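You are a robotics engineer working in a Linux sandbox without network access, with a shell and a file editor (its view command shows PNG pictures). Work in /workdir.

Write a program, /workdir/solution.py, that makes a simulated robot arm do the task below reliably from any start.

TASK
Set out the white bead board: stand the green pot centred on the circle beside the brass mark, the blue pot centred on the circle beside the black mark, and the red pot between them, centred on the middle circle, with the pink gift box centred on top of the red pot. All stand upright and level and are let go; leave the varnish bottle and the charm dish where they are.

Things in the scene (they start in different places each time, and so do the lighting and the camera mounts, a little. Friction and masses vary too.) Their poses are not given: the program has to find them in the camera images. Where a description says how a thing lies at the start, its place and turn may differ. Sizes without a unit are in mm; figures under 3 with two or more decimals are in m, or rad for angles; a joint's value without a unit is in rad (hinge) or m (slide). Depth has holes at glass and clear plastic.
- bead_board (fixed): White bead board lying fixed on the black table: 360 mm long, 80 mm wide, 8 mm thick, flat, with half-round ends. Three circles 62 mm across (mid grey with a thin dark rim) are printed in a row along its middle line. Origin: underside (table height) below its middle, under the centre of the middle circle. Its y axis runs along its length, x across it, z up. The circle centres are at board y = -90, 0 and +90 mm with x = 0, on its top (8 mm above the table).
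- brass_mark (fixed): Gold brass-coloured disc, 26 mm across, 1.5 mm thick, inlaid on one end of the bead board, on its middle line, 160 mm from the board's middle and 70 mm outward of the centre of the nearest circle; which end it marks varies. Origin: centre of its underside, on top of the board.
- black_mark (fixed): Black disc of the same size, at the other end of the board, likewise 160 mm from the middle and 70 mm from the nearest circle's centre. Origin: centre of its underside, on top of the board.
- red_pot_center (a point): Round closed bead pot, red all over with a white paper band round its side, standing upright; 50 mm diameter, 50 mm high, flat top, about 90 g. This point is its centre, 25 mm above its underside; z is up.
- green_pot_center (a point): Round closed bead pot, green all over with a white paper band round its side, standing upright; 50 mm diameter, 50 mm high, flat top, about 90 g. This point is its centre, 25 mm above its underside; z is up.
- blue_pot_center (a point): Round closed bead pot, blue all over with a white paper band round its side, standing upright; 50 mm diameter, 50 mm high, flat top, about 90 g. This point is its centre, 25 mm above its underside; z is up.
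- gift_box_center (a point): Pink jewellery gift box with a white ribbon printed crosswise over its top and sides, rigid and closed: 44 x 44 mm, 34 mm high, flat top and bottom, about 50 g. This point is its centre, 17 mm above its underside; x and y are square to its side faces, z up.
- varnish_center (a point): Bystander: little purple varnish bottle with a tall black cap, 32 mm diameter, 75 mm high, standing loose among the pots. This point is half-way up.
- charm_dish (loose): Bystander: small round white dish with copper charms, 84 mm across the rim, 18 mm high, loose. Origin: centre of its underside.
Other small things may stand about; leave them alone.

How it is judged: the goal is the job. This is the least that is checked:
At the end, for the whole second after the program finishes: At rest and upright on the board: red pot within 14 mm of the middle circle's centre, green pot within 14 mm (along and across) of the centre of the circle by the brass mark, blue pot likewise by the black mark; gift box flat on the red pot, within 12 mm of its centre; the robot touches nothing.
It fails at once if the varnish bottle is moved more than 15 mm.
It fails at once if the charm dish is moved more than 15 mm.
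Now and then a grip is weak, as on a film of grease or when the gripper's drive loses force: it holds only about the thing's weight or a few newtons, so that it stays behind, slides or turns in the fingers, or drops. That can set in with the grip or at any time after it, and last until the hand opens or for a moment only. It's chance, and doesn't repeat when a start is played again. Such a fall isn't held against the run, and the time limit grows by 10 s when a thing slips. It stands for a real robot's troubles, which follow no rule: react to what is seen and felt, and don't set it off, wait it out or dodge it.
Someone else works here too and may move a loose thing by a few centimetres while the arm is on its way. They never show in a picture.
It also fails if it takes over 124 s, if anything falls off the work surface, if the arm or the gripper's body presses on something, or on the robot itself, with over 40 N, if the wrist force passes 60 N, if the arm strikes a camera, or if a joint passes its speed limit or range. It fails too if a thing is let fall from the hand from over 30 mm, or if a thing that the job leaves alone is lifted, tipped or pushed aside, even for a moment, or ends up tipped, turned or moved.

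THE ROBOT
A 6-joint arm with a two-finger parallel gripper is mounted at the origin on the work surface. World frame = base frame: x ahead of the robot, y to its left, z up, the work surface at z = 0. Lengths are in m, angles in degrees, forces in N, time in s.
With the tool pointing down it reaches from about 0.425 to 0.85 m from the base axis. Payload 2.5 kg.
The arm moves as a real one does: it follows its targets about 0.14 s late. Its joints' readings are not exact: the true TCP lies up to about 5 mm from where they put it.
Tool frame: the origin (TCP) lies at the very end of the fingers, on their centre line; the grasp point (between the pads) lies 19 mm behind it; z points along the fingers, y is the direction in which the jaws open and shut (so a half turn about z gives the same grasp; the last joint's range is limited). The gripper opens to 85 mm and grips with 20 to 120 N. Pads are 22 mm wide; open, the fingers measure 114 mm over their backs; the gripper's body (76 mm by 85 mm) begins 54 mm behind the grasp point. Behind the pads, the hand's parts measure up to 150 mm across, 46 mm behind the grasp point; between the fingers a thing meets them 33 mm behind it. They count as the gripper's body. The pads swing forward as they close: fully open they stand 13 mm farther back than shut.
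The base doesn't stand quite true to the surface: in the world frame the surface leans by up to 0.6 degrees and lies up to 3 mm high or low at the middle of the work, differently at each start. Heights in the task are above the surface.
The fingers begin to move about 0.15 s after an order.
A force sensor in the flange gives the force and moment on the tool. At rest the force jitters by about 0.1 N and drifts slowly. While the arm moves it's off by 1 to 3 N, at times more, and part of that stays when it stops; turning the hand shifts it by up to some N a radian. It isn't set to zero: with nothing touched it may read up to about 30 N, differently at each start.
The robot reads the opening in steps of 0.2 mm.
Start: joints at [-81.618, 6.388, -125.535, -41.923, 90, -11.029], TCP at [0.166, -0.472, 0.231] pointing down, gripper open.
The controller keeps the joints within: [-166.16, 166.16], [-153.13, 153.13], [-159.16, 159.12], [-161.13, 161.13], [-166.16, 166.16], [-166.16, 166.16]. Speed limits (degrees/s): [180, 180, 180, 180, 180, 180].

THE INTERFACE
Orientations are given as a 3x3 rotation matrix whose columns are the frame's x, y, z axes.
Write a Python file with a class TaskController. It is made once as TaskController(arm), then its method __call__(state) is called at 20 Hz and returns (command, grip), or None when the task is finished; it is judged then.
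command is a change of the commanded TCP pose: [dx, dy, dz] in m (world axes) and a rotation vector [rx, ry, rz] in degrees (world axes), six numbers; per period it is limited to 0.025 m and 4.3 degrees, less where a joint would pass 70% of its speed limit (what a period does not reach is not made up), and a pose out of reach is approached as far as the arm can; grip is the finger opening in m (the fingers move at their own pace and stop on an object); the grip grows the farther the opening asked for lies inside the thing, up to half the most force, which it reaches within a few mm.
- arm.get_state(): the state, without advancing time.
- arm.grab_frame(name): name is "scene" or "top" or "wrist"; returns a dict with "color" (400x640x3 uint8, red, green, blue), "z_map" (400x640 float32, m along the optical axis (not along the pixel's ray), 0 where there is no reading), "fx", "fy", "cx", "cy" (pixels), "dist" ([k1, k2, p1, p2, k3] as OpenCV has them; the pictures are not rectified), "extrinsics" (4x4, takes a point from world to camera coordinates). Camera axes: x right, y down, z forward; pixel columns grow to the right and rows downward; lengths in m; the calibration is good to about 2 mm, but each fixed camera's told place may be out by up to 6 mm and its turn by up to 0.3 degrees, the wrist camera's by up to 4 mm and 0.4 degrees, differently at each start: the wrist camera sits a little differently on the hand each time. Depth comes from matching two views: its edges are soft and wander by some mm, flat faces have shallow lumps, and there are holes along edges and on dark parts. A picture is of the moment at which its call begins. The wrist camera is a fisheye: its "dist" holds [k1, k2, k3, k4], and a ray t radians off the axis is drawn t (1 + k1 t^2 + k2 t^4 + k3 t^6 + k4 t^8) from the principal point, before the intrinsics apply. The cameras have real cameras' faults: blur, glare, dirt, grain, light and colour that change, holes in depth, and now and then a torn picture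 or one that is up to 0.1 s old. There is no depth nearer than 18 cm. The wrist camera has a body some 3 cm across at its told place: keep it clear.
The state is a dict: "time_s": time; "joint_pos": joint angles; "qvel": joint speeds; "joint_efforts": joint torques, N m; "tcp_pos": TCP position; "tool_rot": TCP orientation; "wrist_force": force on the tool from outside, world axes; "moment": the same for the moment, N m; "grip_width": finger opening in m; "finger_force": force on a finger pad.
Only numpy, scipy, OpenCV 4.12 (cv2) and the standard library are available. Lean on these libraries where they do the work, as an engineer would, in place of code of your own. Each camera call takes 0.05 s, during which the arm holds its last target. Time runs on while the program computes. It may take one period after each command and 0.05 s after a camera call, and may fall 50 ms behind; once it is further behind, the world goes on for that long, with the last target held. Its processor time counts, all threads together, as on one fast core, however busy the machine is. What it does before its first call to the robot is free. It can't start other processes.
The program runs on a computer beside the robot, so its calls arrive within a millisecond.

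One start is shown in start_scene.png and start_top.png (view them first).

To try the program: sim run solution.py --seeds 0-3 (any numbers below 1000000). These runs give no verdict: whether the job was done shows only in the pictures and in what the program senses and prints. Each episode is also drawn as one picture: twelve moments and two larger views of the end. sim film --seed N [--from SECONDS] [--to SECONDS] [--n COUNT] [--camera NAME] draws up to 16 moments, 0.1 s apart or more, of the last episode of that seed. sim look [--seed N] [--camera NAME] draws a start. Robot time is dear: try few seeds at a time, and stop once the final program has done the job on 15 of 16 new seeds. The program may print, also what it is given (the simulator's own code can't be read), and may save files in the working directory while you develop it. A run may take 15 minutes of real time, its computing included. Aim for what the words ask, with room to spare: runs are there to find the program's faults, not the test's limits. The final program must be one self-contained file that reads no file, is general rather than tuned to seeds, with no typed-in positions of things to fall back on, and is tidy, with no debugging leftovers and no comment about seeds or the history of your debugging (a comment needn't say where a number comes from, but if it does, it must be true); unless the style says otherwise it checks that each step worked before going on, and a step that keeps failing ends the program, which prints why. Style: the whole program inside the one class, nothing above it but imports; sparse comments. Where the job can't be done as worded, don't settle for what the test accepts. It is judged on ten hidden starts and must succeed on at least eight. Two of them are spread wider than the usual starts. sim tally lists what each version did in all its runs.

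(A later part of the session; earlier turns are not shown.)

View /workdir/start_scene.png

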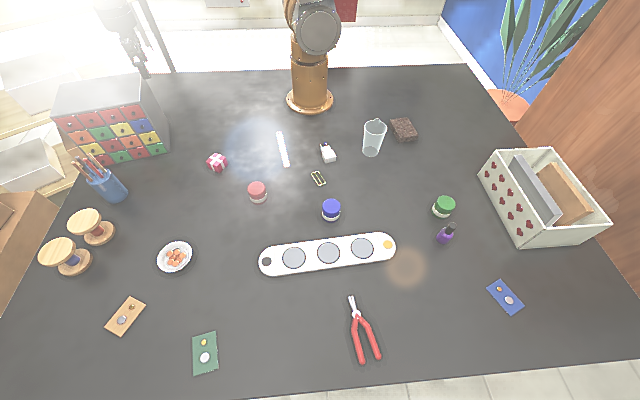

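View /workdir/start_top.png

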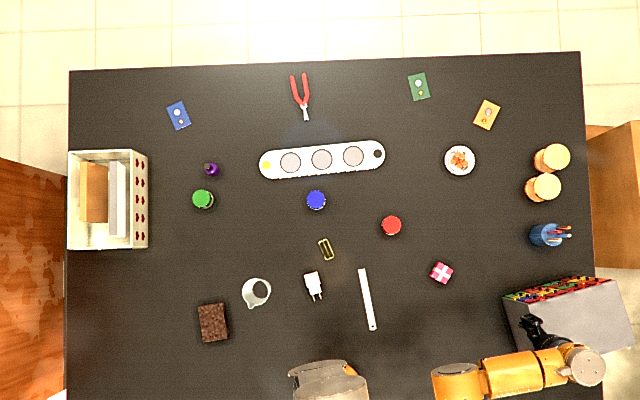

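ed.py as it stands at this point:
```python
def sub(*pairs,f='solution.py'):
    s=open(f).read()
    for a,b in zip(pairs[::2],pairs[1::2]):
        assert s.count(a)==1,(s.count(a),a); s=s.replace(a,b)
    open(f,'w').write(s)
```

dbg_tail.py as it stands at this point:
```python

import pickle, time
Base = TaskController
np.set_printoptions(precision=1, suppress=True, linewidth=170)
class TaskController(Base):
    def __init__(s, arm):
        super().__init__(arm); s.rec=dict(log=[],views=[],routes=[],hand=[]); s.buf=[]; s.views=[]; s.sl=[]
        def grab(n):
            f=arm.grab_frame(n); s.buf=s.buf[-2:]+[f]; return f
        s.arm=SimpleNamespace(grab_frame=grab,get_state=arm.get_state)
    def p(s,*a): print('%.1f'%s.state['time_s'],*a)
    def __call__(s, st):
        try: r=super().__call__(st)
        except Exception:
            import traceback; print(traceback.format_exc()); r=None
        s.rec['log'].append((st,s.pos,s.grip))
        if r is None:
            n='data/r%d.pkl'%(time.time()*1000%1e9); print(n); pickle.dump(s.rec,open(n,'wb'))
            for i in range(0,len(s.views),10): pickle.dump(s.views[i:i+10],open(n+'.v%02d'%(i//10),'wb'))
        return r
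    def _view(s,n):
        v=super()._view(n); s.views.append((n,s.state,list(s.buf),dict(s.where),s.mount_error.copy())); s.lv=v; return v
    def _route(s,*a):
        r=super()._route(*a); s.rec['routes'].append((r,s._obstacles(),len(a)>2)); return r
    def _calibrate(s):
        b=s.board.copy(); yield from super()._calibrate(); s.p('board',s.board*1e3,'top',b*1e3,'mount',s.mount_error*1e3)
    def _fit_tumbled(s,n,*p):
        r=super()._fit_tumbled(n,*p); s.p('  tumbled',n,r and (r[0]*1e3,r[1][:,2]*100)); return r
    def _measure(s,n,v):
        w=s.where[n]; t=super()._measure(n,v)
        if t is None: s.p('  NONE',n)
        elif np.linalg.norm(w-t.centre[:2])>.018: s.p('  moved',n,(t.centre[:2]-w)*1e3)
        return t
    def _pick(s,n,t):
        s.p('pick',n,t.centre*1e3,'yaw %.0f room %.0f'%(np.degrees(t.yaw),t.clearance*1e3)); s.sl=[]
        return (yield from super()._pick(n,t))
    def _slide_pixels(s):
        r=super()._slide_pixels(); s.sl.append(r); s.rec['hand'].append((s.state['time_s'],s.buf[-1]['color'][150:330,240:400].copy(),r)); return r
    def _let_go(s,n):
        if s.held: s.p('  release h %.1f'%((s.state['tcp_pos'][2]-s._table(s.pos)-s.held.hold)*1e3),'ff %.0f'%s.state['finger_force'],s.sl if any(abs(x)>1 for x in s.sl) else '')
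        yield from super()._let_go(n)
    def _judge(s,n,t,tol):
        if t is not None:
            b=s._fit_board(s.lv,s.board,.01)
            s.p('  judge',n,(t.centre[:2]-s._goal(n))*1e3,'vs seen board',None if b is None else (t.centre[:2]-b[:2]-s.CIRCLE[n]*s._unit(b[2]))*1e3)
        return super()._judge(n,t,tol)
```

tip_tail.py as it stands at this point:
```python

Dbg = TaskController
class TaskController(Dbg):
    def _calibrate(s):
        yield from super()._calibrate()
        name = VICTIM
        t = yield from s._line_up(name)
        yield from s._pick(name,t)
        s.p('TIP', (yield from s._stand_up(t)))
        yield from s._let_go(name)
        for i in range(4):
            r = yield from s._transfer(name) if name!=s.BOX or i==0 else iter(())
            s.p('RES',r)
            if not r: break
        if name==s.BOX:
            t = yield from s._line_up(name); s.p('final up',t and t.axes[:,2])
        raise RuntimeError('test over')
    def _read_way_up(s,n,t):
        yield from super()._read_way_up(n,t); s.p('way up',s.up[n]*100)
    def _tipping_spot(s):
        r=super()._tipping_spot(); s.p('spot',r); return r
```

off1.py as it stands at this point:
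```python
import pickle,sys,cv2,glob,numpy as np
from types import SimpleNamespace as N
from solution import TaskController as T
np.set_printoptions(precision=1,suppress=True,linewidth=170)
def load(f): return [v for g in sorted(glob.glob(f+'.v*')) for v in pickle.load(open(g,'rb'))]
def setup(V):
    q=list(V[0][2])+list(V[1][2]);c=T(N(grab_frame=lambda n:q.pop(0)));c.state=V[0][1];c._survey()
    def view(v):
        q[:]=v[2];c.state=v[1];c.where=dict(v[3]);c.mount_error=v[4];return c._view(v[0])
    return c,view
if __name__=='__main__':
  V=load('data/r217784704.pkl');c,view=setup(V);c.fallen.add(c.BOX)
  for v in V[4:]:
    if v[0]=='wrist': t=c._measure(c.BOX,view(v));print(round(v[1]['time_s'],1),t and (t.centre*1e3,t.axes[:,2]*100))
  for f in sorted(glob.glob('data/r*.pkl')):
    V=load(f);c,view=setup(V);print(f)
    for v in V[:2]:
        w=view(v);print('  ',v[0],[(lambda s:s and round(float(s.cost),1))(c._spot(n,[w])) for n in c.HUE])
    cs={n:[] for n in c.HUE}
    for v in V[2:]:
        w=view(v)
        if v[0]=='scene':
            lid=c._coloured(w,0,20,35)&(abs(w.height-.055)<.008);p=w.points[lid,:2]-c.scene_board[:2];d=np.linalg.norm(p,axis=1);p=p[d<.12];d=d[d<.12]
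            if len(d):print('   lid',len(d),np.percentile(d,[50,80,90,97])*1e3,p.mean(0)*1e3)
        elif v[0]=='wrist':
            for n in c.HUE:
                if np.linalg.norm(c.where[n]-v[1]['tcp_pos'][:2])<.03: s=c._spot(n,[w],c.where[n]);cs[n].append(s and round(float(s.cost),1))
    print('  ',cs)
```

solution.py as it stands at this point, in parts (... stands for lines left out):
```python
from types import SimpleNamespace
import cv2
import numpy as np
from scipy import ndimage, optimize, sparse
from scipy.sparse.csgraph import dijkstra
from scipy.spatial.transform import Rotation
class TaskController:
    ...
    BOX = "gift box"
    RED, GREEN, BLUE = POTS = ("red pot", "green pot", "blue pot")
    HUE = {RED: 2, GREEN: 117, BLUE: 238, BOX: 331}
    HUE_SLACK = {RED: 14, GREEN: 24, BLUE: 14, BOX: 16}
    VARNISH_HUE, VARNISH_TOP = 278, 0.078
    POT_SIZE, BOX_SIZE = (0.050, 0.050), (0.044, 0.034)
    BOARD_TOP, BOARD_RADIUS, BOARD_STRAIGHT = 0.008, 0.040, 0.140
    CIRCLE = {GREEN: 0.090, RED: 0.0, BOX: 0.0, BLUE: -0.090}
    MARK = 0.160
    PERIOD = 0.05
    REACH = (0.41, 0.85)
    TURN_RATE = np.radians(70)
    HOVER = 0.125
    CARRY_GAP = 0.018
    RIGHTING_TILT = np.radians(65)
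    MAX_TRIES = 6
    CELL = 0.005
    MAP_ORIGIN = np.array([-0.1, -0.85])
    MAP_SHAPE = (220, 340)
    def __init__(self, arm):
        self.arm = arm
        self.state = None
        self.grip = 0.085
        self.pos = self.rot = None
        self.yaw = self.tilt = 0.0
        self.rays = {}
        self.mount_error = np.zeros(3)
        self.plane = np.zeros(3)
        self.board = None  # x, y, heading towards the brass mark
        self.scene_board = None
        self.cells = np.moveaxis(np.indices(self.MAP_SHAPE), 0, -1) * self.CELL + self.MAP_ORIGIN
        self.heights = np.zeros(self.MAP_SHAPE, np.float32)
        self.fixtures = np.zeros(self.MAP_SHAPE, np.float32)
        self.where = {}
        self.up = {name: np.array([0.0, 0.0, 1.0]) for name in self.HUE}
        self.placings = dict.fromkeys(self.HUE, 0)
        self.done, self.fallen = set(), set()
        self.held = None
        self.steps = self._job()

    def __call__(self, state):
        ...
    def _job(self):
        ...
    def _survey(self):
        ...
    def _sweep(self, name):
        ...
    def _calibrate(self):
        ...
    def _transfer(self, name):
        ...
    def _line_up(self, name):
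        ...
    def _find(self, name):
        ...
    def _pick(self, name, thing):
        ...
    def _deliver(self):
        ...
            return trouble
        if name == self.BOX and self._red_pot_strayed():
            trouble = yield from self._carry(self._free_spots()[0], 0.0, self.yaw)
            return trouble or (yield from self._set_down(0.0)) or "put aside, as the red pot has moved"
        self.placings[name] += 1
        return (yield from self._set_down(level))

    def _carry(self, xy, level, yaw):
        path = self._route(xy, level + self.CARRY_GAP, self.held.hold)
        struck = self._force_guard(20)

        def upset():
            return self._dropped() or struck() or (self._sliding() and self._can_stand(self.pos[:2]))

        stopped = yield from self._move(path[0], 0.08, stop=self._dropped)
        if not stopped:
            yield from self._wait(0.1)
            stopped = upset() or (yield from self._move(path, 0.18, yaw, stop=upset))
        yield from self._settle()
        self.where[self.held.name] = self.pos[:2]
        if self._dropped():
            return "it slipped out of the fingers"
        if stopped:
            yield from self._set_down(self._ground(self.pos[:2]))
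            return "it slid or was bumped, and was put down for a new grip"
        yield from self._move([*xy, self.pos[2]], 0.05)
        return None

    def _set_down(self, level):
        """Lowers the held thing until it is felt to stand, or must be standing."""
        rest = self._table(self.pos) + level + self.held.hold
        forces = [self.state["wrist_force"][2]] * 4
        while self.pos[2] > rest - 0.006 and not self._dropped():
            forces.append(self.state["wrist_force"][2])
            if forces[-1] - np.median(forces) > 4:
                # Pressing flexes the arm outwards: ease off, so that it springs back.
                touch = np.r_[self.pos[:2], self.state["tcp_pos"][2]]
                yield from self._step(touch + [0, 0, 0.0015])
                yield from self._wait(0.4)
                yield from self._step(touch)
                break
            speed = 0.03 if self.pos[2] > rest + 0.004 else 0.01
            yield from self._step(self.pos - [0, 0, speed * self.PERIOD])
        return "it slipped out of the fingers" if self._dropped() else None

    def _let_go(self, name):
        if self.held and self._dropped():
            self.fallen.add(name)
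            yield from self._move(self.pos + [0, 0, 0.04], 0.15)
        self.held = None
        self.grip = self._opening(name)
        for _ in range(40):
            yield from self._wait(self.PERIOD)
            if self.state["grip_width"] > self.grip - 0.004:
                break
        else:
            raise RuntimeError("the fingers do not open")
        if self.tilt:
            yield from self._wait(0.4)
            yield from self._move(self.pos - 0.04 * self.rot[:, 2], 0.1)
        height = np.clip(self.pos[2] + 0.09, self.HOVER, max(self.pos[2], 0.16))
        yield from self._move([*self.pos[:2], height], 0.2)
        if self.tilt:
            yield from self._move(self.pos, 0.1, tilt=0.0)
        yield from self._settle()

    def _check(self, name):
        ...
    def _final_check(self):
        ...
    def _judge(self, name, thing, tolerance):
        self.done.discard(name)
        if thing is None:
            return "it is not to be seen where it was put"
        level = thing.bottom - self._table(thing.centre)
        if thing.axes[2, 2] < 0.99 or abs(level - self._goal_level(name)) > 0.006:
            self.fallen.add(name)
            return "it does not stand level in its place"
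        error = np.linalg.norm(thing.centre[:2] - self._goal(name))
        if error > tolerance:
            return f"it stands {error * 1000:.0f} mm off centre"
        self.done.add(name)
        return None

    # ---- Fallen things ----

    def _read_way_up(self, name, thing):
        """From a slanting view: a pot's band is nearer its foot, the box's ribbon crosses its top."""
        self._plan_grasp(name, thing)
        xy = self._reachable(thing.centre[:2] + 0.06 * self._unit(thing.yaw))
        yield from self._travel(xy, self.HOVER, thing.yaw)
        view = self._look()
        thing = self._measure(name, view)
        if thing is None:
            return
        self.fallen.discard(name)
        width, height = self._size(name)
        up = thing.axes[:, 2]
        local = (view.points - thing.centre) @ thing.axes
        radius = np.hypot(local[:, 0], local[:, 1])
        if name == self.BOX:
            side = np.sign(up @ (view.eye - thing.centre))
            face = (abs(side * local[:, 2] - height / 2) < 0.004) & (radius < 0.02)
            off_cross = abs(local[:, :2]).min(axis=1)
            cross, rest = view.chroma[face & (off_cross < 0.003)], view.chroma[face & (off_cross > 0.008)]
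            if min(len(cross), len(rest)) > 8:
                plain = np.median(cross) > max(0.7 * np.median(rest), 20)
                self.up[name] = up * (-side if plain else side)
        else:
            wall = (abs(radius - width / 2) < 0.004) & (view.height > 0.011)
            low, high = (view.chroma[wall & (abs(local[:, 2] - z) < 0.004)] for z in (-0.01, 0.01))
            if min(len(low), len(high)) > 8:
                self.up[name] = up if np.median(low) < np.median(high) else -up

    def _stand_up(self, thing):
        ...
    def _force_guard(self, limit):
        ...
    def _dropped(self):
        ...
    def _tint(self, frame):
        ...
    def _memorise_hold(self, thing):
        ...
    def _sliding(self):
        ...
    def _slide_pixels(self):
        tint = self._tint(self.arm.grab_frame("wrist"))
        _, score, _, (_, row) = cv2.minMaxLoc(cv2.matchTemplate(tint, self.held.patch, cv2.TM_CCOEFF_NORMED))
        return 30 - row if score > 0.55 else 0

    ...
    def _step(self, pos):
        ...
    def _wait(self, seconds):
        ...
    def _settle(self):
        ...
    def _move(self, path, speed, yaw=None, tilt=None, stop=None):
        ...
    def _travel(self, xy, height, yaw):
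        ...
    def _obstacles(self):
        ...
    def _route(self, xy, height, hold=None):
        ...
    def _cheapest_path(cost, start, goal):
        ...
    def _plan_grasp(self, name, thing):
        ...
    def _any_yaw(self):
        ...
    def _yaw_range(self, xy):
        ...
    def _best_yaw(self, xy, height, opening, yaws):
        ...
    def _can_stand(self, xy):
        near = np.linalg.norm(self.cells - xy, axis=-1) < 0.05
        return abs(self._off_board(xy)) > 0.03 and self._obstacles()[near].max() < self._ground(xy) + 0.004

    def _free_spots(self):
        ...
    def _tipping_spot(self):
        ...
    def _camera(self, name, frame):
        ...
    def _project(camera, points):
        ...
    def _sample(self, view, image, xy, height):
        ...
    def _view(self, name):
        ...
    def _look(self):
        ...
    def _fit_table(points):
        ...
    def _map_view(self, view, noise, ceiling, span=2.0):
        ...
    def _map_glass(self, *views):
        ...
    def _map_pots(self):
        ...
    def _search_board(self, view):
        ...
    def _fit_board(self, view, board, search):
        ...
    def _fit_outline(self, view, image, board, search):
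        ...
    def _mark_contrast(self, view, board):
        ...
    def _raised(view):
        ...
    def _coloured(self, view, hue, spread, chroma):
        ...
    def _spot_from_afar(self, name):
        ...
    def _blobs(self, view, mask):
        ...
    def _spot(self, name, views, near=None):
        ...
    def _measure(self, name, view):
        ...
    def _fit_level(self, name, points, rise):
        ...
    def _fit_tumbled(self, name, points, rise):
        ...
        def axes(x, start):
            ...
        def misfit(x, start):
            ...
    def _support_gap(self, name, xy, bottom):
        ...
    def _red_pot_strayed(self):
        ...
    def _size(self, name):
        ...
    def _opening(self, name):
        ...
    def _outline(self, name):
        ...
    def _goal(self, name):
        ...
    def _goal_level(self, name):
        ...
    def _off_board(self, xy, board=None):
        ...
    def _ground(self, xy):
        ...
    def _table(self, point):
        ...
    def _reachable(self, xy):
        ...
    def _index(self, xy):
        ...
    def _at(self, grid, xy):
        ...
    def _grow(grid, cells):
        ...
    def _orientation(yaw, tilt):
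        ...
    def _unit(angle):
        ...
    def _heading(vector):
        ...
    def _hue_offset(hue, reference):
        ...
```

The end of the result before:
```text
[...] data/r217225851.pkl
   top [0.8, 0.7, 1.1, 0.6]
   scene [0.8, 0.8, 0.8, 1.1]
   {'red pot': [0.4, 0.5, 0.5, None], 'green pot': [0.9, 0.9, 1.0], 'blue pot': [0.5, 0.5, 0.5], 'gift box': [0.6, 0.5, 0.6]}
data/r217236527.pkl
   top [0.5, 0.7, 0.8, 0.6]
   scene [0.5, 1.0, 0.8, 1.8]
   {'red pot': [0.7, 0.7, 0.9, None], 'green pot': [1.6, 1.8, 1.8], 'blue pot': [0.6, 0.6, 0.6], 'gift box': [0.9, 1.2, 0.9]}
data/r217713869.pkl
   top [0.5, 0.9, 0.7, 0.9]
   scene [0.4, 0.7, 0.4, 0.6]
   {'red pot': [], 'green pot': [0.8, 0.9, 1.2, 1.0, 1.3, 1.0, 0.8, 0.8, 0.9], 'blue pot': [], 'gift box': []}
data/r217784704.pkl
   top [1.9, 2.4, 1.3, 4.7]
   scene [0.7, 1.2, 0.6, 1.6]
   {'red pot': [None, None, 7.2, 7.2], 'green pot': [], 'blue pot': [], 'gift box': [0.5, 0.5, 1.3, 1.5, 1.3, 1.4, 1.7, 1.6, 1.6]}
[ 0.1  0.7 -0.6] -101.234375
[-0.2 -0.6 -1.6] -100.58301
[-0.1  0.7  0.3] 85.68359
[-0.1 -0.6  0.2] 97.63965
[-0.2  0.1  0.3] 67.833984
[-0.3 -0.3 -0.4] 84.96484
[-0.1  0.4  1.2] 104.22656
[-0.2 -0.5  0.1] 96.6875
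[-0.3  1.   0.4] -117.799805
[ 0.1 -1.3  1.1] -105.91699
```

```bash
cd /workdir; python3 - <<'E'
from ed import sub
s=open('solution.py').read()
a=s.index('    def _carry(self');b=s.index('    def _set_down')
s=s[:a]+'''    def _carry(self, xy, level, yaw, allowance=0.0):
        """Takes the held thing to just above xy; one that slides is put down, or else carried higher."""
        path = self._route(xy, level + self.CARRY_GAP, self.held.hold + allowance)
        struck = self._force_guard(20)

        def upset():
            return self._dropped() or struck() or (not allowance and self._sliding())

        stopped = yield from self._move(path[0], 0.08, stop=self._dropped)
        if not stopped:
            yield from self._wait(0.15)
            stopped = upset() or (yield from self._move(path, 0.18, yaw, stop=upset))
        yield from self._settle()
        self.where[self.held.name] = self.pos[:2]
        if self._dropped():
            return "it slipped out of the fingers"
        if not stopped:
            yield from self._move([*xy, self.pos[2]], 0.05)
            return None
        if not allowance and not self._can_stand(self.pos[:2]):
            return (yield from self._carry(xy, level, yaw, allowance=0.018))
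        yield from self._set_down(self._ground(self.pos[:2]))
        return "it slid or was bumped, and was put down for a new grip"

'''+s[b:]
open('solution.py','w').write(s)
sub('''        _, score, _, (_, row) = cv2.minMaxLoc(cv2.matchTemplate(tint, self.held.patch, cv2.TM_CCOEFF_NORMED))
        return 30 - row if score > 0.55 else 0
''','''        scores = cv2.matchTemplate(tint, self.held.patch, cv2.TM_CCOEFF_NORMED).max(axis=1)
        sure = self.held.patch.std() > 6 and scores.max() > max(0.55, scores[30] + 0.04)
        return 30 - scores.argmax() if sure else 0
''','''        near = np.linalg.norm(self.cells - xy, axis=-1) < 0.05
        return abs(self._off_board(xy)) > 0.03 and self._obstacles()[near].max() < self._ground(xy) + 0.004
''','''        near = np.linalg.norm(self.cells - xy, axis=-1) < 0.056
        floor = self.BOARD_TOP * (self._off_board(self.cells[near]) < 0.012)
        return abs(self._off_board(xy)) > 0.028 and (self._obstacles()[near] - floor).max() < 0.005
''','slid=0)','slid=False)')
sub("s.sl.append(r)","s.sl.append(int(r))","'ff %.0f'%s.state['finger_force'],","'ff %.0f std %.0f'%(s.state['finger_force'],s.held.patch.std()),",f='dbg_tail.py')
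s=open('tip_tail.py').read();a=s.index('        for i in range(4)');b=s.index('    def _read_way');open('tip_tail.py','w').write(s[:a]+'        s._look()\n'+s[b:])
E
(cat solution.py dbg_tail.py tip_tail.py; echo 'VICTIM="gift box"') > tip2.py; sim run tip2.py --seeds 9-10
```

```text
seed 9: ran (96.27 s, 0.57 s of it while the program computed)
  peaks (forces smoothed over 0.04 s; joint_speed as a share of its limit): {'wrist_N': 10.71, 'joint_speed': 0.45}; upsets: ['red_pot was moved 22 mm at 35.0 s']
  printed:
    7.6 board [ 655.3  -27.9 4869.6] top [ 660.1  -23.3 1736.4] mount [1.5 1.5 0. ]
    10.9 pick gift box [442.8  96.6  19. ] yaw 36 room 30
    13.1 spot (array([0.5, 0.1]), np.float64(2.149766605325667))
    19.3 TIP it had fallen over and was turned
    19.3   release h 3.0 ff 65 std 39 
    25.4 pick blue pot [447.2 -94.7  27.4] yaw 87 room 30
    32.5   release h 10.8 ff 62 std 29 
    34.0   judge blue pot [ 1.2 -0.1] vs seen board [ 1.6 -0.2]
    36.6 pick red pot [423.2 338.7  26.4] yaw 63 room 30
    46.0   release h 10.6 ff 62 std 37 
    47.5   judge red pot [ 0.9 -0.8] vs seen board [ 0.8 -0.6]
    50.2 pick green pot [599.6 336.8  26.3] yaw 69 room 30
    59.3   release h 3.9 ff 16 std 19 
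    60.8   judge green pot [ 1.4 -0.7] vs seen board [ 0.9 -0.4]
    65.2 way up [ 54.5 -83.8   0. ]
    66.8 pick gift box [478.4 100.1  23.7] yaw -55 room 30
    69.3 spot (array([0.5, 0. ]), np.float64(1.9610759398520827))
    77.1   release h 1.5 ff 63 std 27 
    gift box: it had fallen over and was turned
    82.8 way up [  0.   0. 100.]
    84.5 pick gift box [492.5   6.2  19.2] yaw 110 room 30
    91.2   release h 61.1 ff 64 std 36 
    92.6   judge gift box [1.7 0.2] vs seen board [ 2.3 -0.7]
    94.7   judge green pot [ 1.  -0.7] vs seen board [0.9 0. ]
    94.7   judge blue pot [ 2.1 -1.9] vs seen board [ 1.9 -1.2]
    94.7   judge gift box [ 1.8 -0.6] vs seen board [ 2.5 -0.7]
    The board is set out.
    data/r218711239.pkl
seed 10: ran (93.42 s, 0.72 s of it while the program computed)
  peaks (forces smoothed over 0.04 s; joint_speed as a share of its limit): {'wrist_N': 9.28, 'joint_speed': 0.51}
  printed:
    7.5 board [ 596.6   26.9 4494.2] top [ 592.7   29.1 1357.1] mount [-1.6 -3.2  0. ]
    9.8 pick gift box [413.4 119.4  19.4] yaw 82 room 30
    12.0 spot (array([0.5, 0.2]), np.float64(2.2481915840434215))
    17.3 TIP it had fallen over and was turned
    17.3   release h 2.8 ff 65 std 41 
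    24.2 pick green pot [ 432.  -277.    25.9] yaw 69 room 30
    31.3   release h 2.9 ff 11 std 13 
    32.9   judge green pot [ 1.9 -0.3] vs seen board [1.4 0.3]
    35.5 pick red pot [574.8 300.6  27.8] yaw 69 room 30
    42.8   release h 3.0 ff 14 std 27 
    44.3   judge red pot [ 1.8 -0.4] vs seen board [ 1.7 -0.4]
    47.9 pick blue pot [514.6 434.5  28.9] yaw -81 room 29
    56.3   release h 9.9 ff 62 std 39 
    57.8   judge blue pot [ 0.5 -0.4] vs seen board [ 1.1 -0.8]
    59.1   moved gift box [ 15.6 -18. ]
    60.2 way up [ 57.7 -81.7   0. ]
    61.8 pick gift box [470.5 136.7  24. ] yaw -52 room 30
    64.4 spot (array([0.5, 0.3]), np.float64(2.4965785782561842))
    72.4   release h 2.5 ff 63 std 36 
    gift box: it had fallen over and was turned
    77.1   moved gift box [ 17.9 -11.2]
    77.9 way up [  0.   0. 100.]
    79.8 pick gift box [533.6 323.4  20. ] yaw 144 room 30
    87.8   release h 59.9 ff 65 std 40 
    89.2   judge gift box [1.7 1.3] vs seen board [3.3 0.9]
    91.7   judge green pot [1.7 0.2] vs seen board [1.5 0.3]
    91.7   judge blue pot [ 1.7 -1.1] vs seen board [ 1.5 -1.1]
    91.7   judge gift box [1.4 0.3] vs seen board [ 3. -0.]
    The board is set out.
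    data/r218709165.pkl
seed 9 drawn, picture: /workdir/pics/film_15_9.png
seed 10 drawn, picture: /workdir/pics/film_15_10.png
2 run
```

```bash
cd /workdir; python3 - <<'E'
from off1 import *
R=[]
for f,ts in(('data/r217784704.pkl',(25.8,39.7)),('data/r218711239.pkl',(65.2,82.8)),('data/r218709165.pkl',(60.2,))):
  V=load(f);c,view=setup(V);c.fallen.add(c.BOX)
  for v in V:
    if v[0]=='wrist' and min(abs(v[1]['time_s']-t) for t in ts)<.1:
        w=view(v);t=c._measure(c.BOX,w);u,y=c._project(w,t.centre).astype(int);R.append(cv2.resize(v[2][0]['color'][y-30:y+30,u-30:u+30,::-1],None,fx=4,fy=4))
        l=(w.points-t.centre)@t.axes;sd=np.sign(t.axes[:,2]@(w.eye-t.centre));fa=(abs(sd*l[:,2]-.017)<.004)&(np.hypot(l[:,0],l[:,1])<.02);o=abs(l[:,:2]).min(1)
        print([(int(m.sum()),np.median(w.chroma[m])) for m in(fa&(o<.003),fa&(o>.008))])
cv2.imwrite('m.png',np.vstack([np.hstack(R)]+[cv2.imread(f'pics/film_15_{s}.png')[675:] for s in(9,10)]))
E
sed -n 60,260p solution.py
```

View /workdir/m.png

```text
[(122, np.float32(10.0)), (75, np.float32(109.0))]
[(210, np.float32(12.0)), (122, np.float32(48.0))]
[(122, np.float32(3.0000002)), (71, np.float32(35.0))]
[(233, np.float32(1.0)), (150, np.float32(85.0))]
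[(126, np.float32(11.000001)), (76, np.float32(78.0))]

    def __call__(self, state):
        self.state = state
        try:
            return next(self.steps), self.grip
        except StopIteration:
            return None
        except RuntimeError as reason:
            print(f"Stopped: {reason}")
            return None

    # ---- The job ----

    def _job(self):
        yield from self._wait(0.3)
        self._survey()
        yield from self._settle()
        self.yaw = self._heading(self.rot[:, 0])
        yield from self._calibrate()
        for name in self.HUE:
            if name not in self.where:
                self.where[name] = (yield from self._sweep(name)).xy
        order = sorted(self.POTS, key=lambda n: np.linalg.norm(self.where[n] - self._goal(n)))
        order.append(self.BOX)
        tries = dict.fromkeys(order, 0)
        while len(self.done) < len(order):
            name = next(n for n in order if n not in self.done)
            trouble = yield from self._transfer(name)
            tries[name] += 1
            if not trouble and name == self.BOX:
                trouble = yield from self._final_check()
            if trouble:
                print(f"{name}: {trouble}")
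                if tries[name] >= self.MAX_TRIES:
                    raise RuntimeError(f"gave up on the {name} after {tries[name]} tries: {trouble}")
        print("The board is set out.")

    def _survey(self):
        top, scene = self._view("top"), self._view("scene")
        self.board = self._fit_board(top, self._search_board(top), 0.02)
        guess = self._search_board(scene) if self.board is None else self.board
        self.scene_board = self._fit_board(scene, guess, 0.025)
        if self.board is None:
            self.board = self.scene_board
        if self.board is None:
            raise RuntimeError("the bead board is not to be seen")
        for view in (scene, top):
            self._map_view(view, noise=0.013, ceiling=self.state["tcp_pos"][2] - 0.005)
        self._map_glass(top, scene)
        self.fixtures = self.heights * (self.heights > 0.095)
        for name in self.HUE:
            spot = self._spot(name, [top, scene])
            if spot is not None:
                self.where[name] = spot.xy

    def _sweep(self, name):
        """Looks over the arm's reach for a thing that the fixed cameras miss."""
        for bearing in np.radians([0, 35, -35]):
            yield from self._travel(0.5 * self._unit(bearing), 0.22, bearing)
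            spot = self._spot(name, [self._look()])
            if spot is not None:
                return spot
        raise RuntimeError(f"the {name} is not to be seen")

    def _calibrate(self):
        """Two views of the board half a turn apart give its place, the table and the camera's offset."""
        middle = self.board[:2]
        first = self._heading(middle) - np.pi / 2
        first += (self.board[2] - first + np.pi / 2) % np.pi - np.pi / 2
        for height in (0.13, 0.17):
            fits, turns, planes, contrast = [], [], [], 0.0
            for yaw in (first, first + np.pi):
                yield from self._travel(middle, height, np.clip(yaw, *self._yaw_range(middle)))
                view = self._look()
                fit = self._fit_board(view, self.board, 0.025)
                if fit is None:
                    break
                fits.append(fit)
                turns.append(self.rot[:2, :2])
                planes.append(view.plane)
                contrast += self._mark_contrast(view, fit)
            if len(fits) == 2 and abs(contrast) > 20:
                break
        else:
            raise RuntimeError("the wrist camera cannot make out the board and its marks")
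        self.plane = np.mean(planes, axis=0)
        self.mount_error[:2] = np.linalg.solve(turns[0] - turns[1], (fits[0] - fits[1])[:2])
        heading = (fits[0][2] + fits[1][2]) / 2 + (np.pi if contrast < 0 else 0.0)
        self.board = np.r_[fits[0][:2] - turns[0] @ self.mount_error[:2], heading]
        self.fixtures[self._off_board(self.cells) < 0] = self.BOARD_TOP

    def _transfer(self, name):
        """One try at putting a thing in its place; returns what went wrong, if anything."""
        thing = yield from self._line_up(name)
        if thing is None:
            return "it could not be found or would not keep still"
        if self.placings[name] and not self._judge(name, thing, 0.004):
            if name == self.RED:
                self.scene_board = None  # The closer look overrules the scene camera.
            return None
        if name == self.BOX and thing.bottom < 0.04 and self._red_pot_strayed():
            return "it has to wait, as the red pot has moved"
        if thing.clearance < 0.003:
            return "there is no room for the fingers"
        trouble = yield from self._pick(name, thing)
        if not trouble:
            trouble = yield from (self._deliver() if thing.upright else self._stand_up(thing))
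        yield from self._let_go(name)
        return trouble or (yield from self._check(name))

    def _line_up(self, name):
        """Hovers over the thing until a fresh look agrees with the planned grasp."""
        thing = yield from self._find(name)
        if thing is not None and name in self.fallen:
            yield from self._read_way_up(name, thing)
            thing = yield from self._find(name)
        for looks in range(5):
            if thing is None:
                break
            self._plan_grasp(name, thing)
            if looks and np.linalg.norm(thing.centre[:2] - self.pos[:2]) < 0.004 and abs(thing.yaw - self.yaw) < 0.25:
                return thing
            height = thing.top + 0.05 - self._table(thing.centre)
            yield from self._travel(thing.centre[:2], height, thing.yaw)
            thing = self._measure(name, self._look()) or (yield from self._find(name))
        return None

    def _find(self, name):
        for attempt, (back, rise) in enumerate(((0, 0), (0.04, 0.06), (-0.03, 0.04))):
            if attempt:
                spot = self._spot_from_afar(name) if attempt == 1 else (yield from self._sweep(name))
                if spot is not None:
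                    self.where[name] = spot.xy
            xy = self.where[name]
            yaw, _ = self._best_yaw(xy, 0.012, self._opening(name), self._any_yaw())
            height = max(self.HOVER, self._at(self.heights, xy) + 0.05) + rise
            yield from self._travel(self._reachable(xy - back * self._unit(yaw)), height, yaw)
            thing = self._measure(name, self._look())
            if thing is not None:
                return thing
        return None

    def _pick(self, name, thing):
        width = self._size(name)[0]
        xy = thing.centre[:2]
        hold = max(thing.top - thing.bottom - 0.038, 0.008)
        self.grip = self._opening(name)
        yield from self._move([*xy, thing.top + 0.012], 0.12, thing.yaw)
        blocked = self._force_guard(8)
        if (yield from self._move([*xy, thing.bottom + hold], 0.06, stop=blocked)):
            yield from self._step(self.state["tcp_pos"] + [0, 0, 0.004])
            return "the fingers met something on the way down"
        yield from self._wait(0.1)
        self.grip = width - 0.02
        yield from self._wait(0.6)
        if abs(self.state["grip_width"] - width) > 0.007:
            return "the fingers did not close on it squarely"
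        self.held = SimpleNamespace(name=name, hold=hold, width=self.state["grip_width"], slid=False)
        self._memorise_hold(thing)
        self.heights[np.linalg.norm(self.cells - xy, axis=-1) < 0.045] = 0
        if name == self.BOX:
            self._map_pots()
        return None

    def _deliver(self):
        name = self.held.name
        goal, level = self._goal(name), self._goal_level(name)
        yaw, room = self._best_yaw(goal, level + self.held.hold, self._opening(name), self._any_yaw())
        if room < 0.003:
            yield from self._set_down(self._ground(self.pos[:2]))
            return "there is no room for the fingers at its place"
        trouble = yield from self._carry(goal, level, yaw)
        if trouble:
            return trouble
        if name == self.BOX and self._red_pot_strayed():
            trouble = yield from self._carry(self._free_spots()[0], 0.0, self.yaw)
            return trouble or (yield from self._set_down(0.0)) or "put aside, as the red pot has moved"
        self.placings[name] += 1
        return (yield from self._set_down(level))

    def _carry(self, xy, level, yaw, allowance=0.0):
        """Takes the held thing to just above xy; one that slides is put down, or else carried higher."""
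        path = self._route(xy, level + self.CARRY_GAP, self.held.hold + allowance)
        struck = self._force_guard(20)

        def upset():
            return self._dropped() or struck() or (not allowance and self._sliding())

        stopped = yield from self._move(path[0], 0.08, stop=self._dropped)
        if not stopped:
            yield from self._wait(0.15)
            stopped = upset() or (yield from self._move(path, 0.18, yaw, stop=upset))
        yield from self._settle()
        self.where[self.held.name] = self.pos[:2]
        if self._dropped():
            return "it slipped out of the fingers"
        if not stopped:
            yield from self._move([*xy, self.pos[2]], 0.05)
            return None
        if not allowance and not self._can_stand(self.pos[:2]):
            return (yield from self._carry(xy, level, yaw, allowance=0.018))
```

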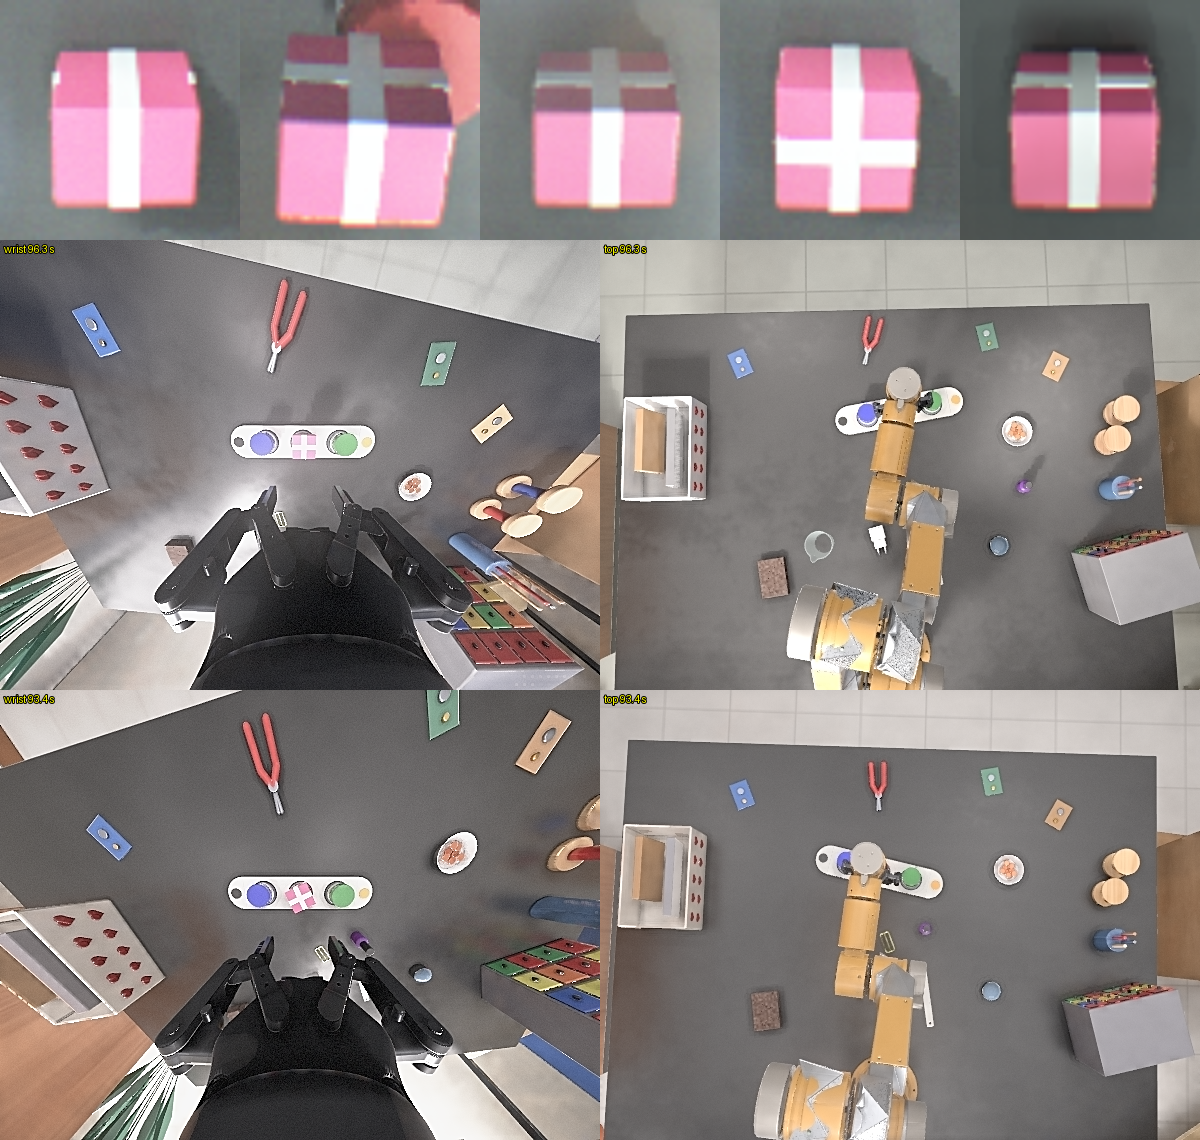

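```bash
cd /workdir; python3 - <<'E'
from ed import sub
sub('''            off_cross = abs(local[:, :2]).min(axis=1)
            cross, rest = view.chroma[face & (off_cross < 0.003)], view.chroma[face & (off_cross > 0.008)]
            if min(len(cross), len(rest)) > 8:
                plain = np.median(cross) > max(0.7 * np.median(rest), 20)
                self.up[name] = up * (-side if plain else side)
''','''            stripes = [view.chroma[face & (abs(local[:, i]) < 0.003) & (radius > 0.008)] for i in (0, 1)]
            rest = view.chroma[face & (abs(local[:, :2]).min(axis=1) > 0.008)]
            if min(map(len, [*stripes, rest])) > 5:
                uncrossed = max(map(np.median, stripes)) > max(0.8 * np.median(rest), 15)
                self.up[name] = up * (-side if uncrossed else side)
''','''0.038, 0.008)
''','''0.038, 0.008)
        if self._off_board(xy) < 0.05:
            hold = max(hold, self._table(xy) + self.BOARD_TOP + 0.005 - thing.bottom)
''','''        self.held = None
        self.steps''','''        self.errors = {}
        self.held = None
        self.steps''','''        if error > tolerance:''','''        self.errors[name] = error
        if error > tolerance:''','''        print("The board is set out.")
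''','''        print("The board is set out. Off centre:", ", ".join(f"{n} {self.errors[n] * 1000:.1f} mm" for n in order))
''')
E
python3 - <<'E'
from off1 import *
for f,ts in(('data/r217784704.pkl',(25.8,39.7)),('data/r218711239.pkl',(65.2,82.8)),('data/r218709165.pkl',(60.2,))):
  V=load(f);c,view=setup(V)
  for v in V:
    if v[0]=='wrist' and min(abs(v[1]['time_s']-t) for t in ts)<.1:
        c.fallen.add(c.BOX);w=view(v);t=c._measure(c.BOX,w);t.yaw=0
        c._plan_grasp=lambda *a:0;c._travel=lambda *a:iter(());c._look=lambda:w;c.up[c.BOX]=np.zeros(3)
        list(c._read_way_up(c.BOX,t));print(c.up[c.BOX])
E
time sim run solution.py --seeds 100-107
```

```text
[ 0.6 -0.8  0. ]
[ 0.6 -0.8  0. ]
[ 0.5 -0.8  0. ]
[0. 0. 1.]
[ 0.6 -0.8  0. ]
seed 100: ran (62.92 s, 0.37 s of it while the program computed)
  peaks (forces smoothed over 0.04 s; joint_speed as a share of its limit): {'wrist_N': 7.64, 'joint_speed': 0.38}
  printed:
    gift box: it slid or was bumped, and was put down for a new grip
    The board is set out. Off centre: red pot 0.7 mm, green pot 3.3 mm, blue pot 0.7 mm, gift box 1.0 mm
seed 101: ran (60.3 s, 0.35 s of it while the program computed)
  peaks (forces smoothed over 0.04 s; joint_speed as a share of its limit): {'wrist_N': 7.29, 'joint_speed': 0.38}
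  printed:
    The board is set out. Off centre: green pot 2.4 mm, red pot 0.1 mm, blue pot 0.3 mm, gift box 1.2 mm
seed 102: ran (67.11 s, 0.36 s of it while the program computed)
  peaks (forces smoothed over 0.04 s; joint_speed as a share of its limit): {'wrist_N': 10.32, 'joint_speed': 0.41}; upsets: ['red_pot was moved 26 mm at 25.0 s']
  printed:
    The board is set out. Off centre: green pot 2.4 mm, red pot 0.9 mm, blue pot 1.2 mm, gift box 0.1 mm
seed 103: ran (63.6 s, 0.35 s of it while the program computed)
  peaks (forces smoothed over 0.04 s; joint_speed as a share of its limit): {'wrist_N': 8.21, 'joint_speed': 0.38}; upsets: ['red_pot was moved 18 mm at 2.7 s']
  printed:
    red pot: it slid or was bumped, and was put down for a new grip
    The board is set out. Off centre: blue pot 2.5 mm, red pot 0.3 mm, green pot 0.6 mm, gift box 1.8 mm
seed 104: ran (57.24 s, 0.34 s of it while the program computed)
  peaks (forces smoothed over 0.04 s; joint_speed as a share of its limit): {'wrist_N': 6.52, 'joint_speed': 0.38}
  printed:
    The board is set out. Off centre: green pot 0.9 mm, blue pot 2.3 mm, red pot 0.5 mm, gift box 0.6 mm
seed 105: ran (59.43 s, 0.38 s of it while the program computed)
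  peaks (forces smoothed over 0.04 s; joint_speed as a share of its limit): {'wrist_N': 6.85, 'joint_speed': 0.38}; upsets: ['red_pot was moved 29 mm at 31.2 s']
  printed:
    The board is set out. Off centre: green pot 0.5 mm, blue pot 2.9 mm, red pot 1.5 mm, gift box 1.9 mm
seed 106: ran (57.58 s, 0.33 s of it while the program computed)
  peaks (forces smoothed over 0.04 s; joint_speed as a share of its limit): {'wrist_N': 10.36, 'joint_speed': 0.38}
  printed:
    The board is set out. Off centre: blue pot 3.4 mm, green pot 0.3 mm, red pot 0.5 mm, gift box 1.9 mm
seed 107: ran (58.14 s, 0.34 s of it while the program computed)
  peaks (forces smoothed over 0.04 s; joint_speed as a share of its limit): {'wrist_N': 8.17, 'joint_speed': 0.38}
  printed:
    The board is set out. Off centre: blue pot 1.7 mm, green pot 0.8 mm, red pot 0.5 mm, gift box 1.4 mm
seed 100 drawn, picture: /workdir/pics/film_23_100.png
seed 101 drawn, picture: /workdir/pics/film_23_101.png
seed 102 drawn, picture: /workdir/pics/film_23_102.png
seed 103 drawn, picture: /workdir/pics/film_23_103.png
seed 104 drawn, picture: /workdir/pics/film_23_104.png
seed 105 drawn, picture: /workdir/pics/film_23_105.png
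seed 106 drawn, picture: /workdir/pics/film_23_106.png
seed 107 drawn, picture: /workdir/pics/film_23_107.png
8 run

real	3m50.426s
user	0m0.031s
sys	0m0.004s
```

```bash
cd /workdir; sim run solution.py --seeds 108-115; python3 -c "
import cv2,glob,numpy as np
F=[cv2.imread(glob.glob(f'pics/film_*_{s}.png')[0]) for s in range(100,116)]
I=[cv2.putText(cv2.resize(f[815:945,190:410],None,fx=2,fy=2,interpolation=2),str(100+i),(5,20),0,.7,(0,255,255),2) for i,f in enumerate(F)]
cv2.imwrite('m.png',np.vstack([np.hstack(I[i:i+4]) for i in range(0,16,4)]))
I=[np.hstack([f[40:200,:300],f[490:650,900:]]) for f in F]+[np.zeros((160,600,3),'u1')]*2
cv2.imwrite('d.png',np.vstack([np.hstack(I[i:i+3]) for i in range(0,18,3)]))
"; sim tally
```

View /workdir/m.png

View /workdir/d.png

```text
seed 108: ran (61.96 s, 0.36 s of it while the program computed)
  peaks (forces smoothed over 0.04 s; joint_speed as a share of its limit): {'wrist_N': 8.63, 'joint_speed': 0.49}; upsets: ['red_pot was moved 27 mm at 30.9 s']
  printed:
    The board is set out. Off centre: blue pot 0.6 mm, green pot 2.6 mm, red pot 0.1 mm, gift box 1.2 mm
seed 109: ran (60.03 s, 0.38 s of it while the program computed)
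  peaks (forces smoothed over 0.04 s; joint_speed as a share of its limit): {'wrist_N': 10.94, 'joint_speed': 0.51}
  printed:
    The board is set out. Off centre: red pot 0.5 mm, green pot 2.6 mm, blue pot 0.4 mm, gift box 0.4 mm
seed 110: ran (61.69 s, 0.39 s of it while the program computed)
  peaks (forces smoothed over 0.04 s; joint_speed as a share of its limit): {'wrist_N': 9.81, 'joint_speed': 0.53}
  printed:
    gift box: there is no room for the fingers
    The board is set out. Off centre: green pot 0.3 mm, blue pot 1.3 mm, red pot 0.8 mm, gift box 0.7 mm
seed 111: ran (69.03 s, 0.38 s of it while the program computed)
  peaks (forces smoothed over 0.04 s; joint_speed as a share of its limit): {'wrist_N': 7.06, 'joint_speed': 0.38}
  printed:
    gift box: it slid or was bumped, and was put down for a new grip
    The board is set out. Off centre: blue pot 1.4 mm, red pot 1.2 mm, green pot 2.8 mm, gift box 0.7 mm
seed 112: ran (57.11 s, 0.36 s of it while the program computed)
  peaks (forces smoothed over 0.04 s; joint_speed as a share of its limit): {'wrist_N': 6.58, 'joint_speed': 0.48}
  printed:
    The board is set out. Off centre: red pot 0.8 mm, green pot 0.6 mm, blue pot 2.3 mm, gift box 0.2 mm
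seed 113: ran (57.42 s, 0.37 s of it while the program computed)
  peaks (forces smoothed over 0.04 s; joint_speed as a share of its limit): {'wrist_N': 8.57, 'joint_speed': 0.38}
  printed:
    The board is set out. Off centre: red pot 0.3 mm, green pot 3.1 mm, blue pot 0.3 mm, gift box 1.9 mm
seed 114: ran (59.73 s, 0.33 s of it while the program computed)
  peaks (forces smoothed over 0.04 s; joint_speed as a share of its limit): {'wrist_N': 7.05, 'joint_speed': 0.42}
  printed:
    The board is set out. Off centre: red pot 0.8 mm, green pot 2.0 mm, blue pot 0.2 mm, gift box 0.3 mm
seed 115: ran (66.56 s, 0.31 s of it while the program computed)
  peaks (forces smoothed over 0.04 s; joint_speed as a share of its limit): {'wrist_N': 6.5, 'joint_speed': 0.38}
  printed:
    red pot: it slid or was bumped, and was put down for a new grip
    The board is set out. Off centre: green pot 3.1 mm, blue pot 0.8 mm, red pot 0.9 mm, gift box 1.5 mm
seed 108 drawn, picture: /workdir/pics/film_31_108.png
seed 109 drawn, picture: /workdir/pics/film_31_109.png
seed 110 drawn, picture: /workdir/pics/film_31_110.png
seed 111 drawn, picture: /workdir/pics/film_31_111.png
seed 112 drawn, picture: /workdir/pics/film_31_112.png
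seed 113 drawn, picture: /workdir/pics/film_31_113.png
seed 114 drawn, picture: /workdir/pics/film_31_114.png
seed 115 drawn, picture: /workdir/pics/film_31_115.png
8 run
version 1, cap.py: 1 runs, on seeds 0; peak wrist force 0 N, highest fall 0 mm, largest shift of a thing to be left alone 0 mm
version 2, probe.py: 1 runs, on seeds 0; peak wrist force 9 N, highest fall 0 mm, largest shift of a thing to be left alone 0 mm
version 3, dbg.py: 1 runs, on seeds 0; peak wrist force 2 N, highest fall 0 mm, largest shift of a thing to be left alone 0 mm
version 4, dbg.py: 2 runs, on seeds 0-1; peak wrist force 13 N, highest fall 0 mm, largest shift of a thing to be left alone 0 mm
version 5, dbg.py: 6 runs, on seeds 2-7; peak wrist force 11 N, highest fall 0 mm, largest shift of a thing to be left alone 0 mm
version 6, tip1.py: 1 runs, on seeds 8; peak wrist force 7 N, highest fall 1 mm, largest shift of a thing to be left alone 0 mm
version 7, tip2.py: 1 runs, on seeds 9; peak wrist force 15 N, highest fall 0 mm, largest shift of a thing to be left alone 0 mm
version 8, tip2.py: 2 runs, on seeds 9-10; peak wrist force 11 N, highest fall 2 mm, largest shift of a thing to be left alone 0 mm
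version 9, solution.py as it stands: 16 runs, on seeds 100-115; peak wrist force 11 N, highest fall 0 mm, largest shift of a thing to be left alone 0 mm
```

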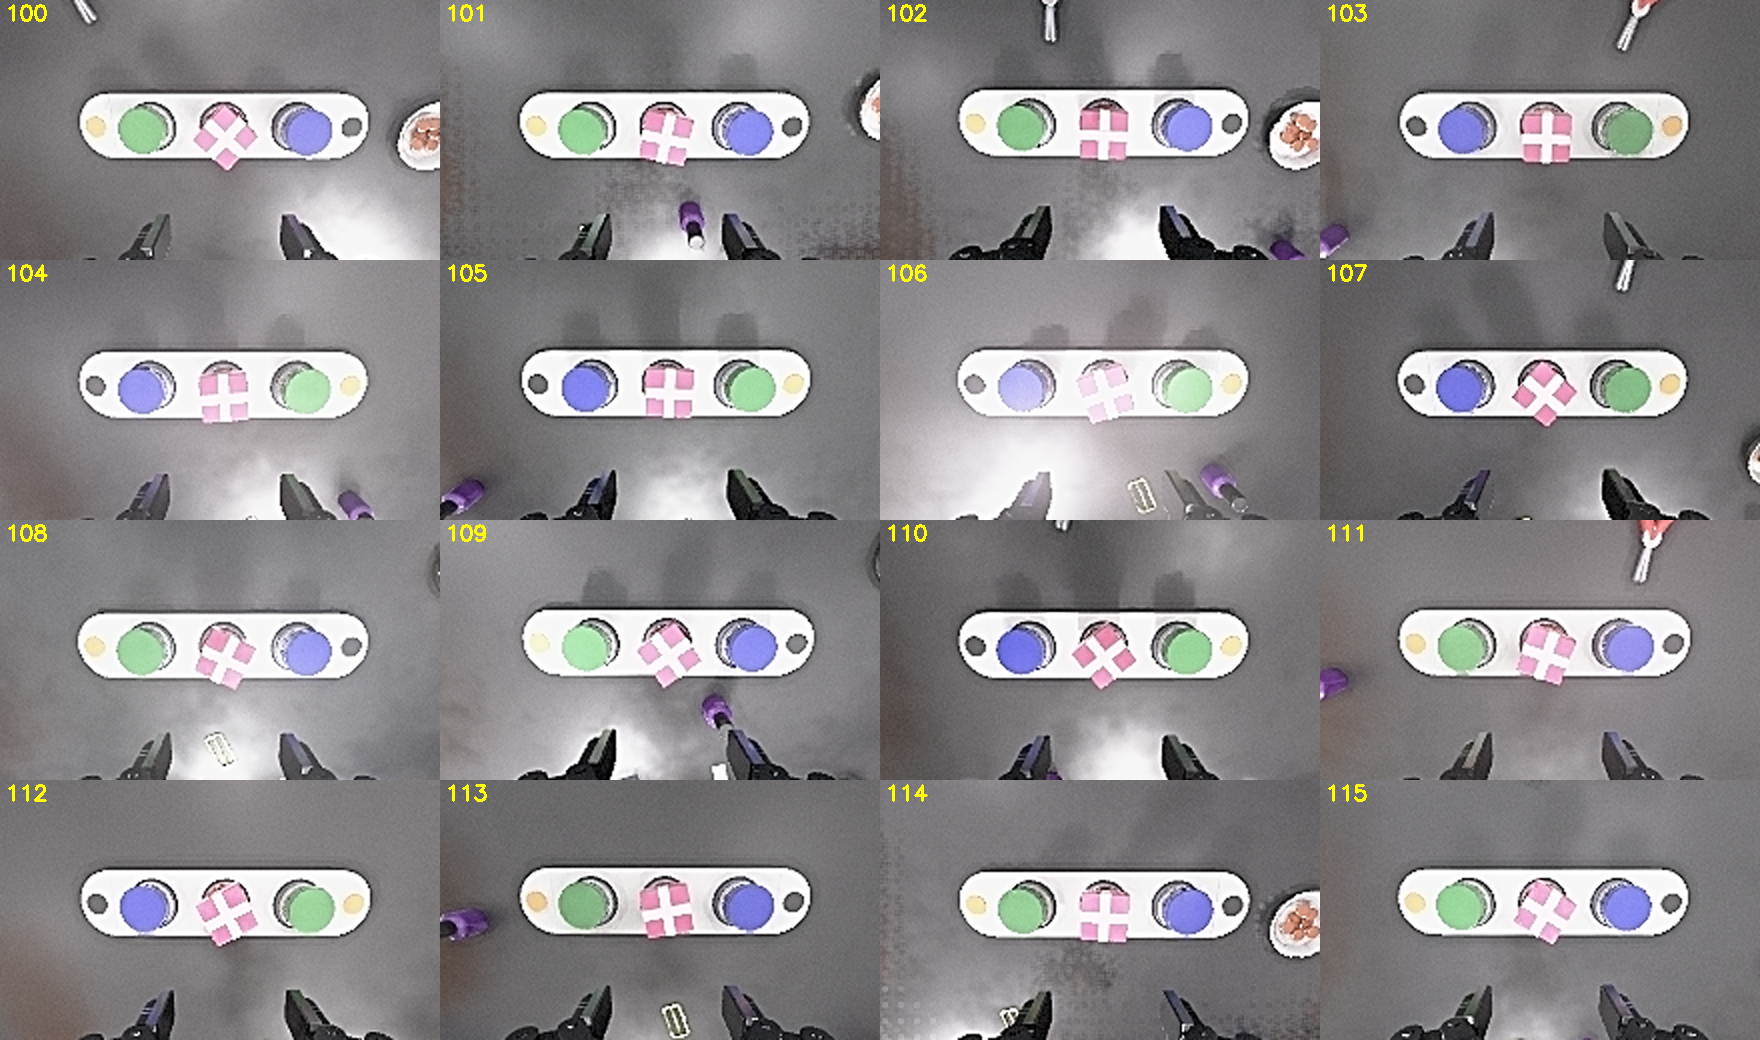

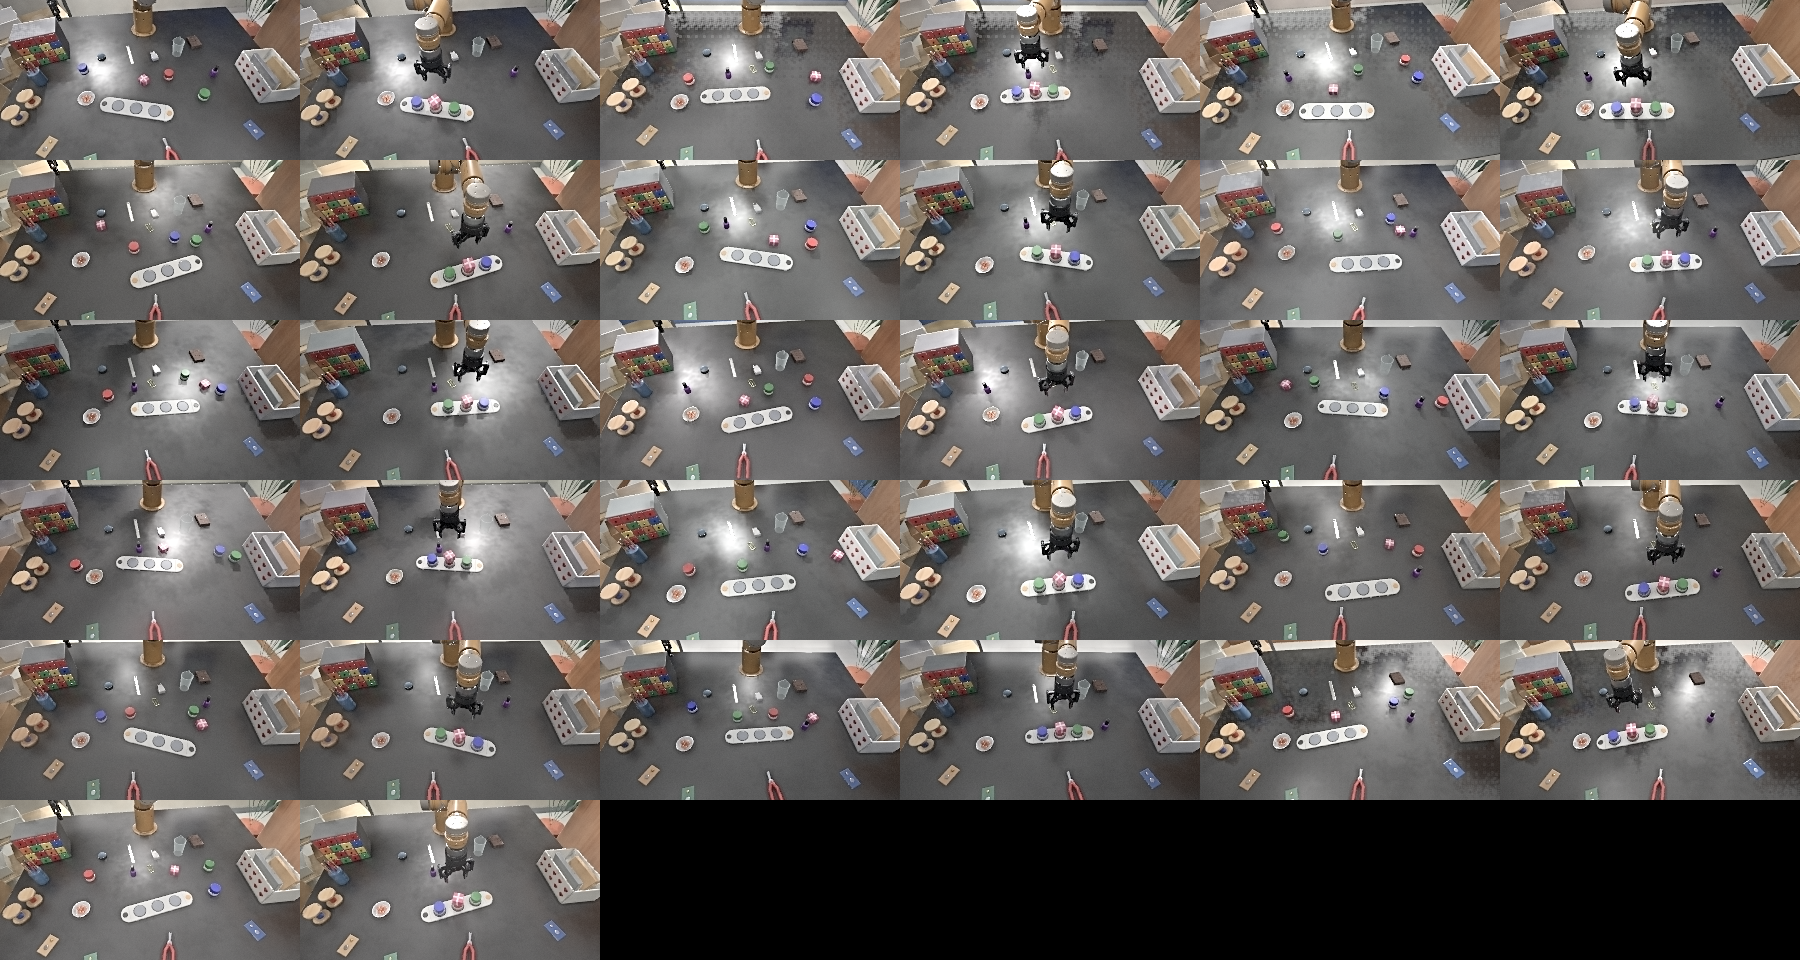

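```bash
cd /workdir; rm -rf data __pycache__ cap.py probe.py z.py off0.py off1.py gl.py routes.py ed.py dbg.py dbg_tail.py tip1.py tip2.py tip_tail.py m.png d.png; ls; grep -nEi 'seed|pickle|open\(|debug' solution.py; grep -nE '^[^ ]' solution.py
```

```text
pics
solution.py
start_scene.png
start_top.png
1:from types import SimpleNamespace
3:import cv2
4:import numpy as np
5:from scipy import ndimage, optimize, sparse
6:from scipy.sparse.csgraph import dijkstra
7:from scipy.spatial.transform import Rotation
10:class TaskController:
```

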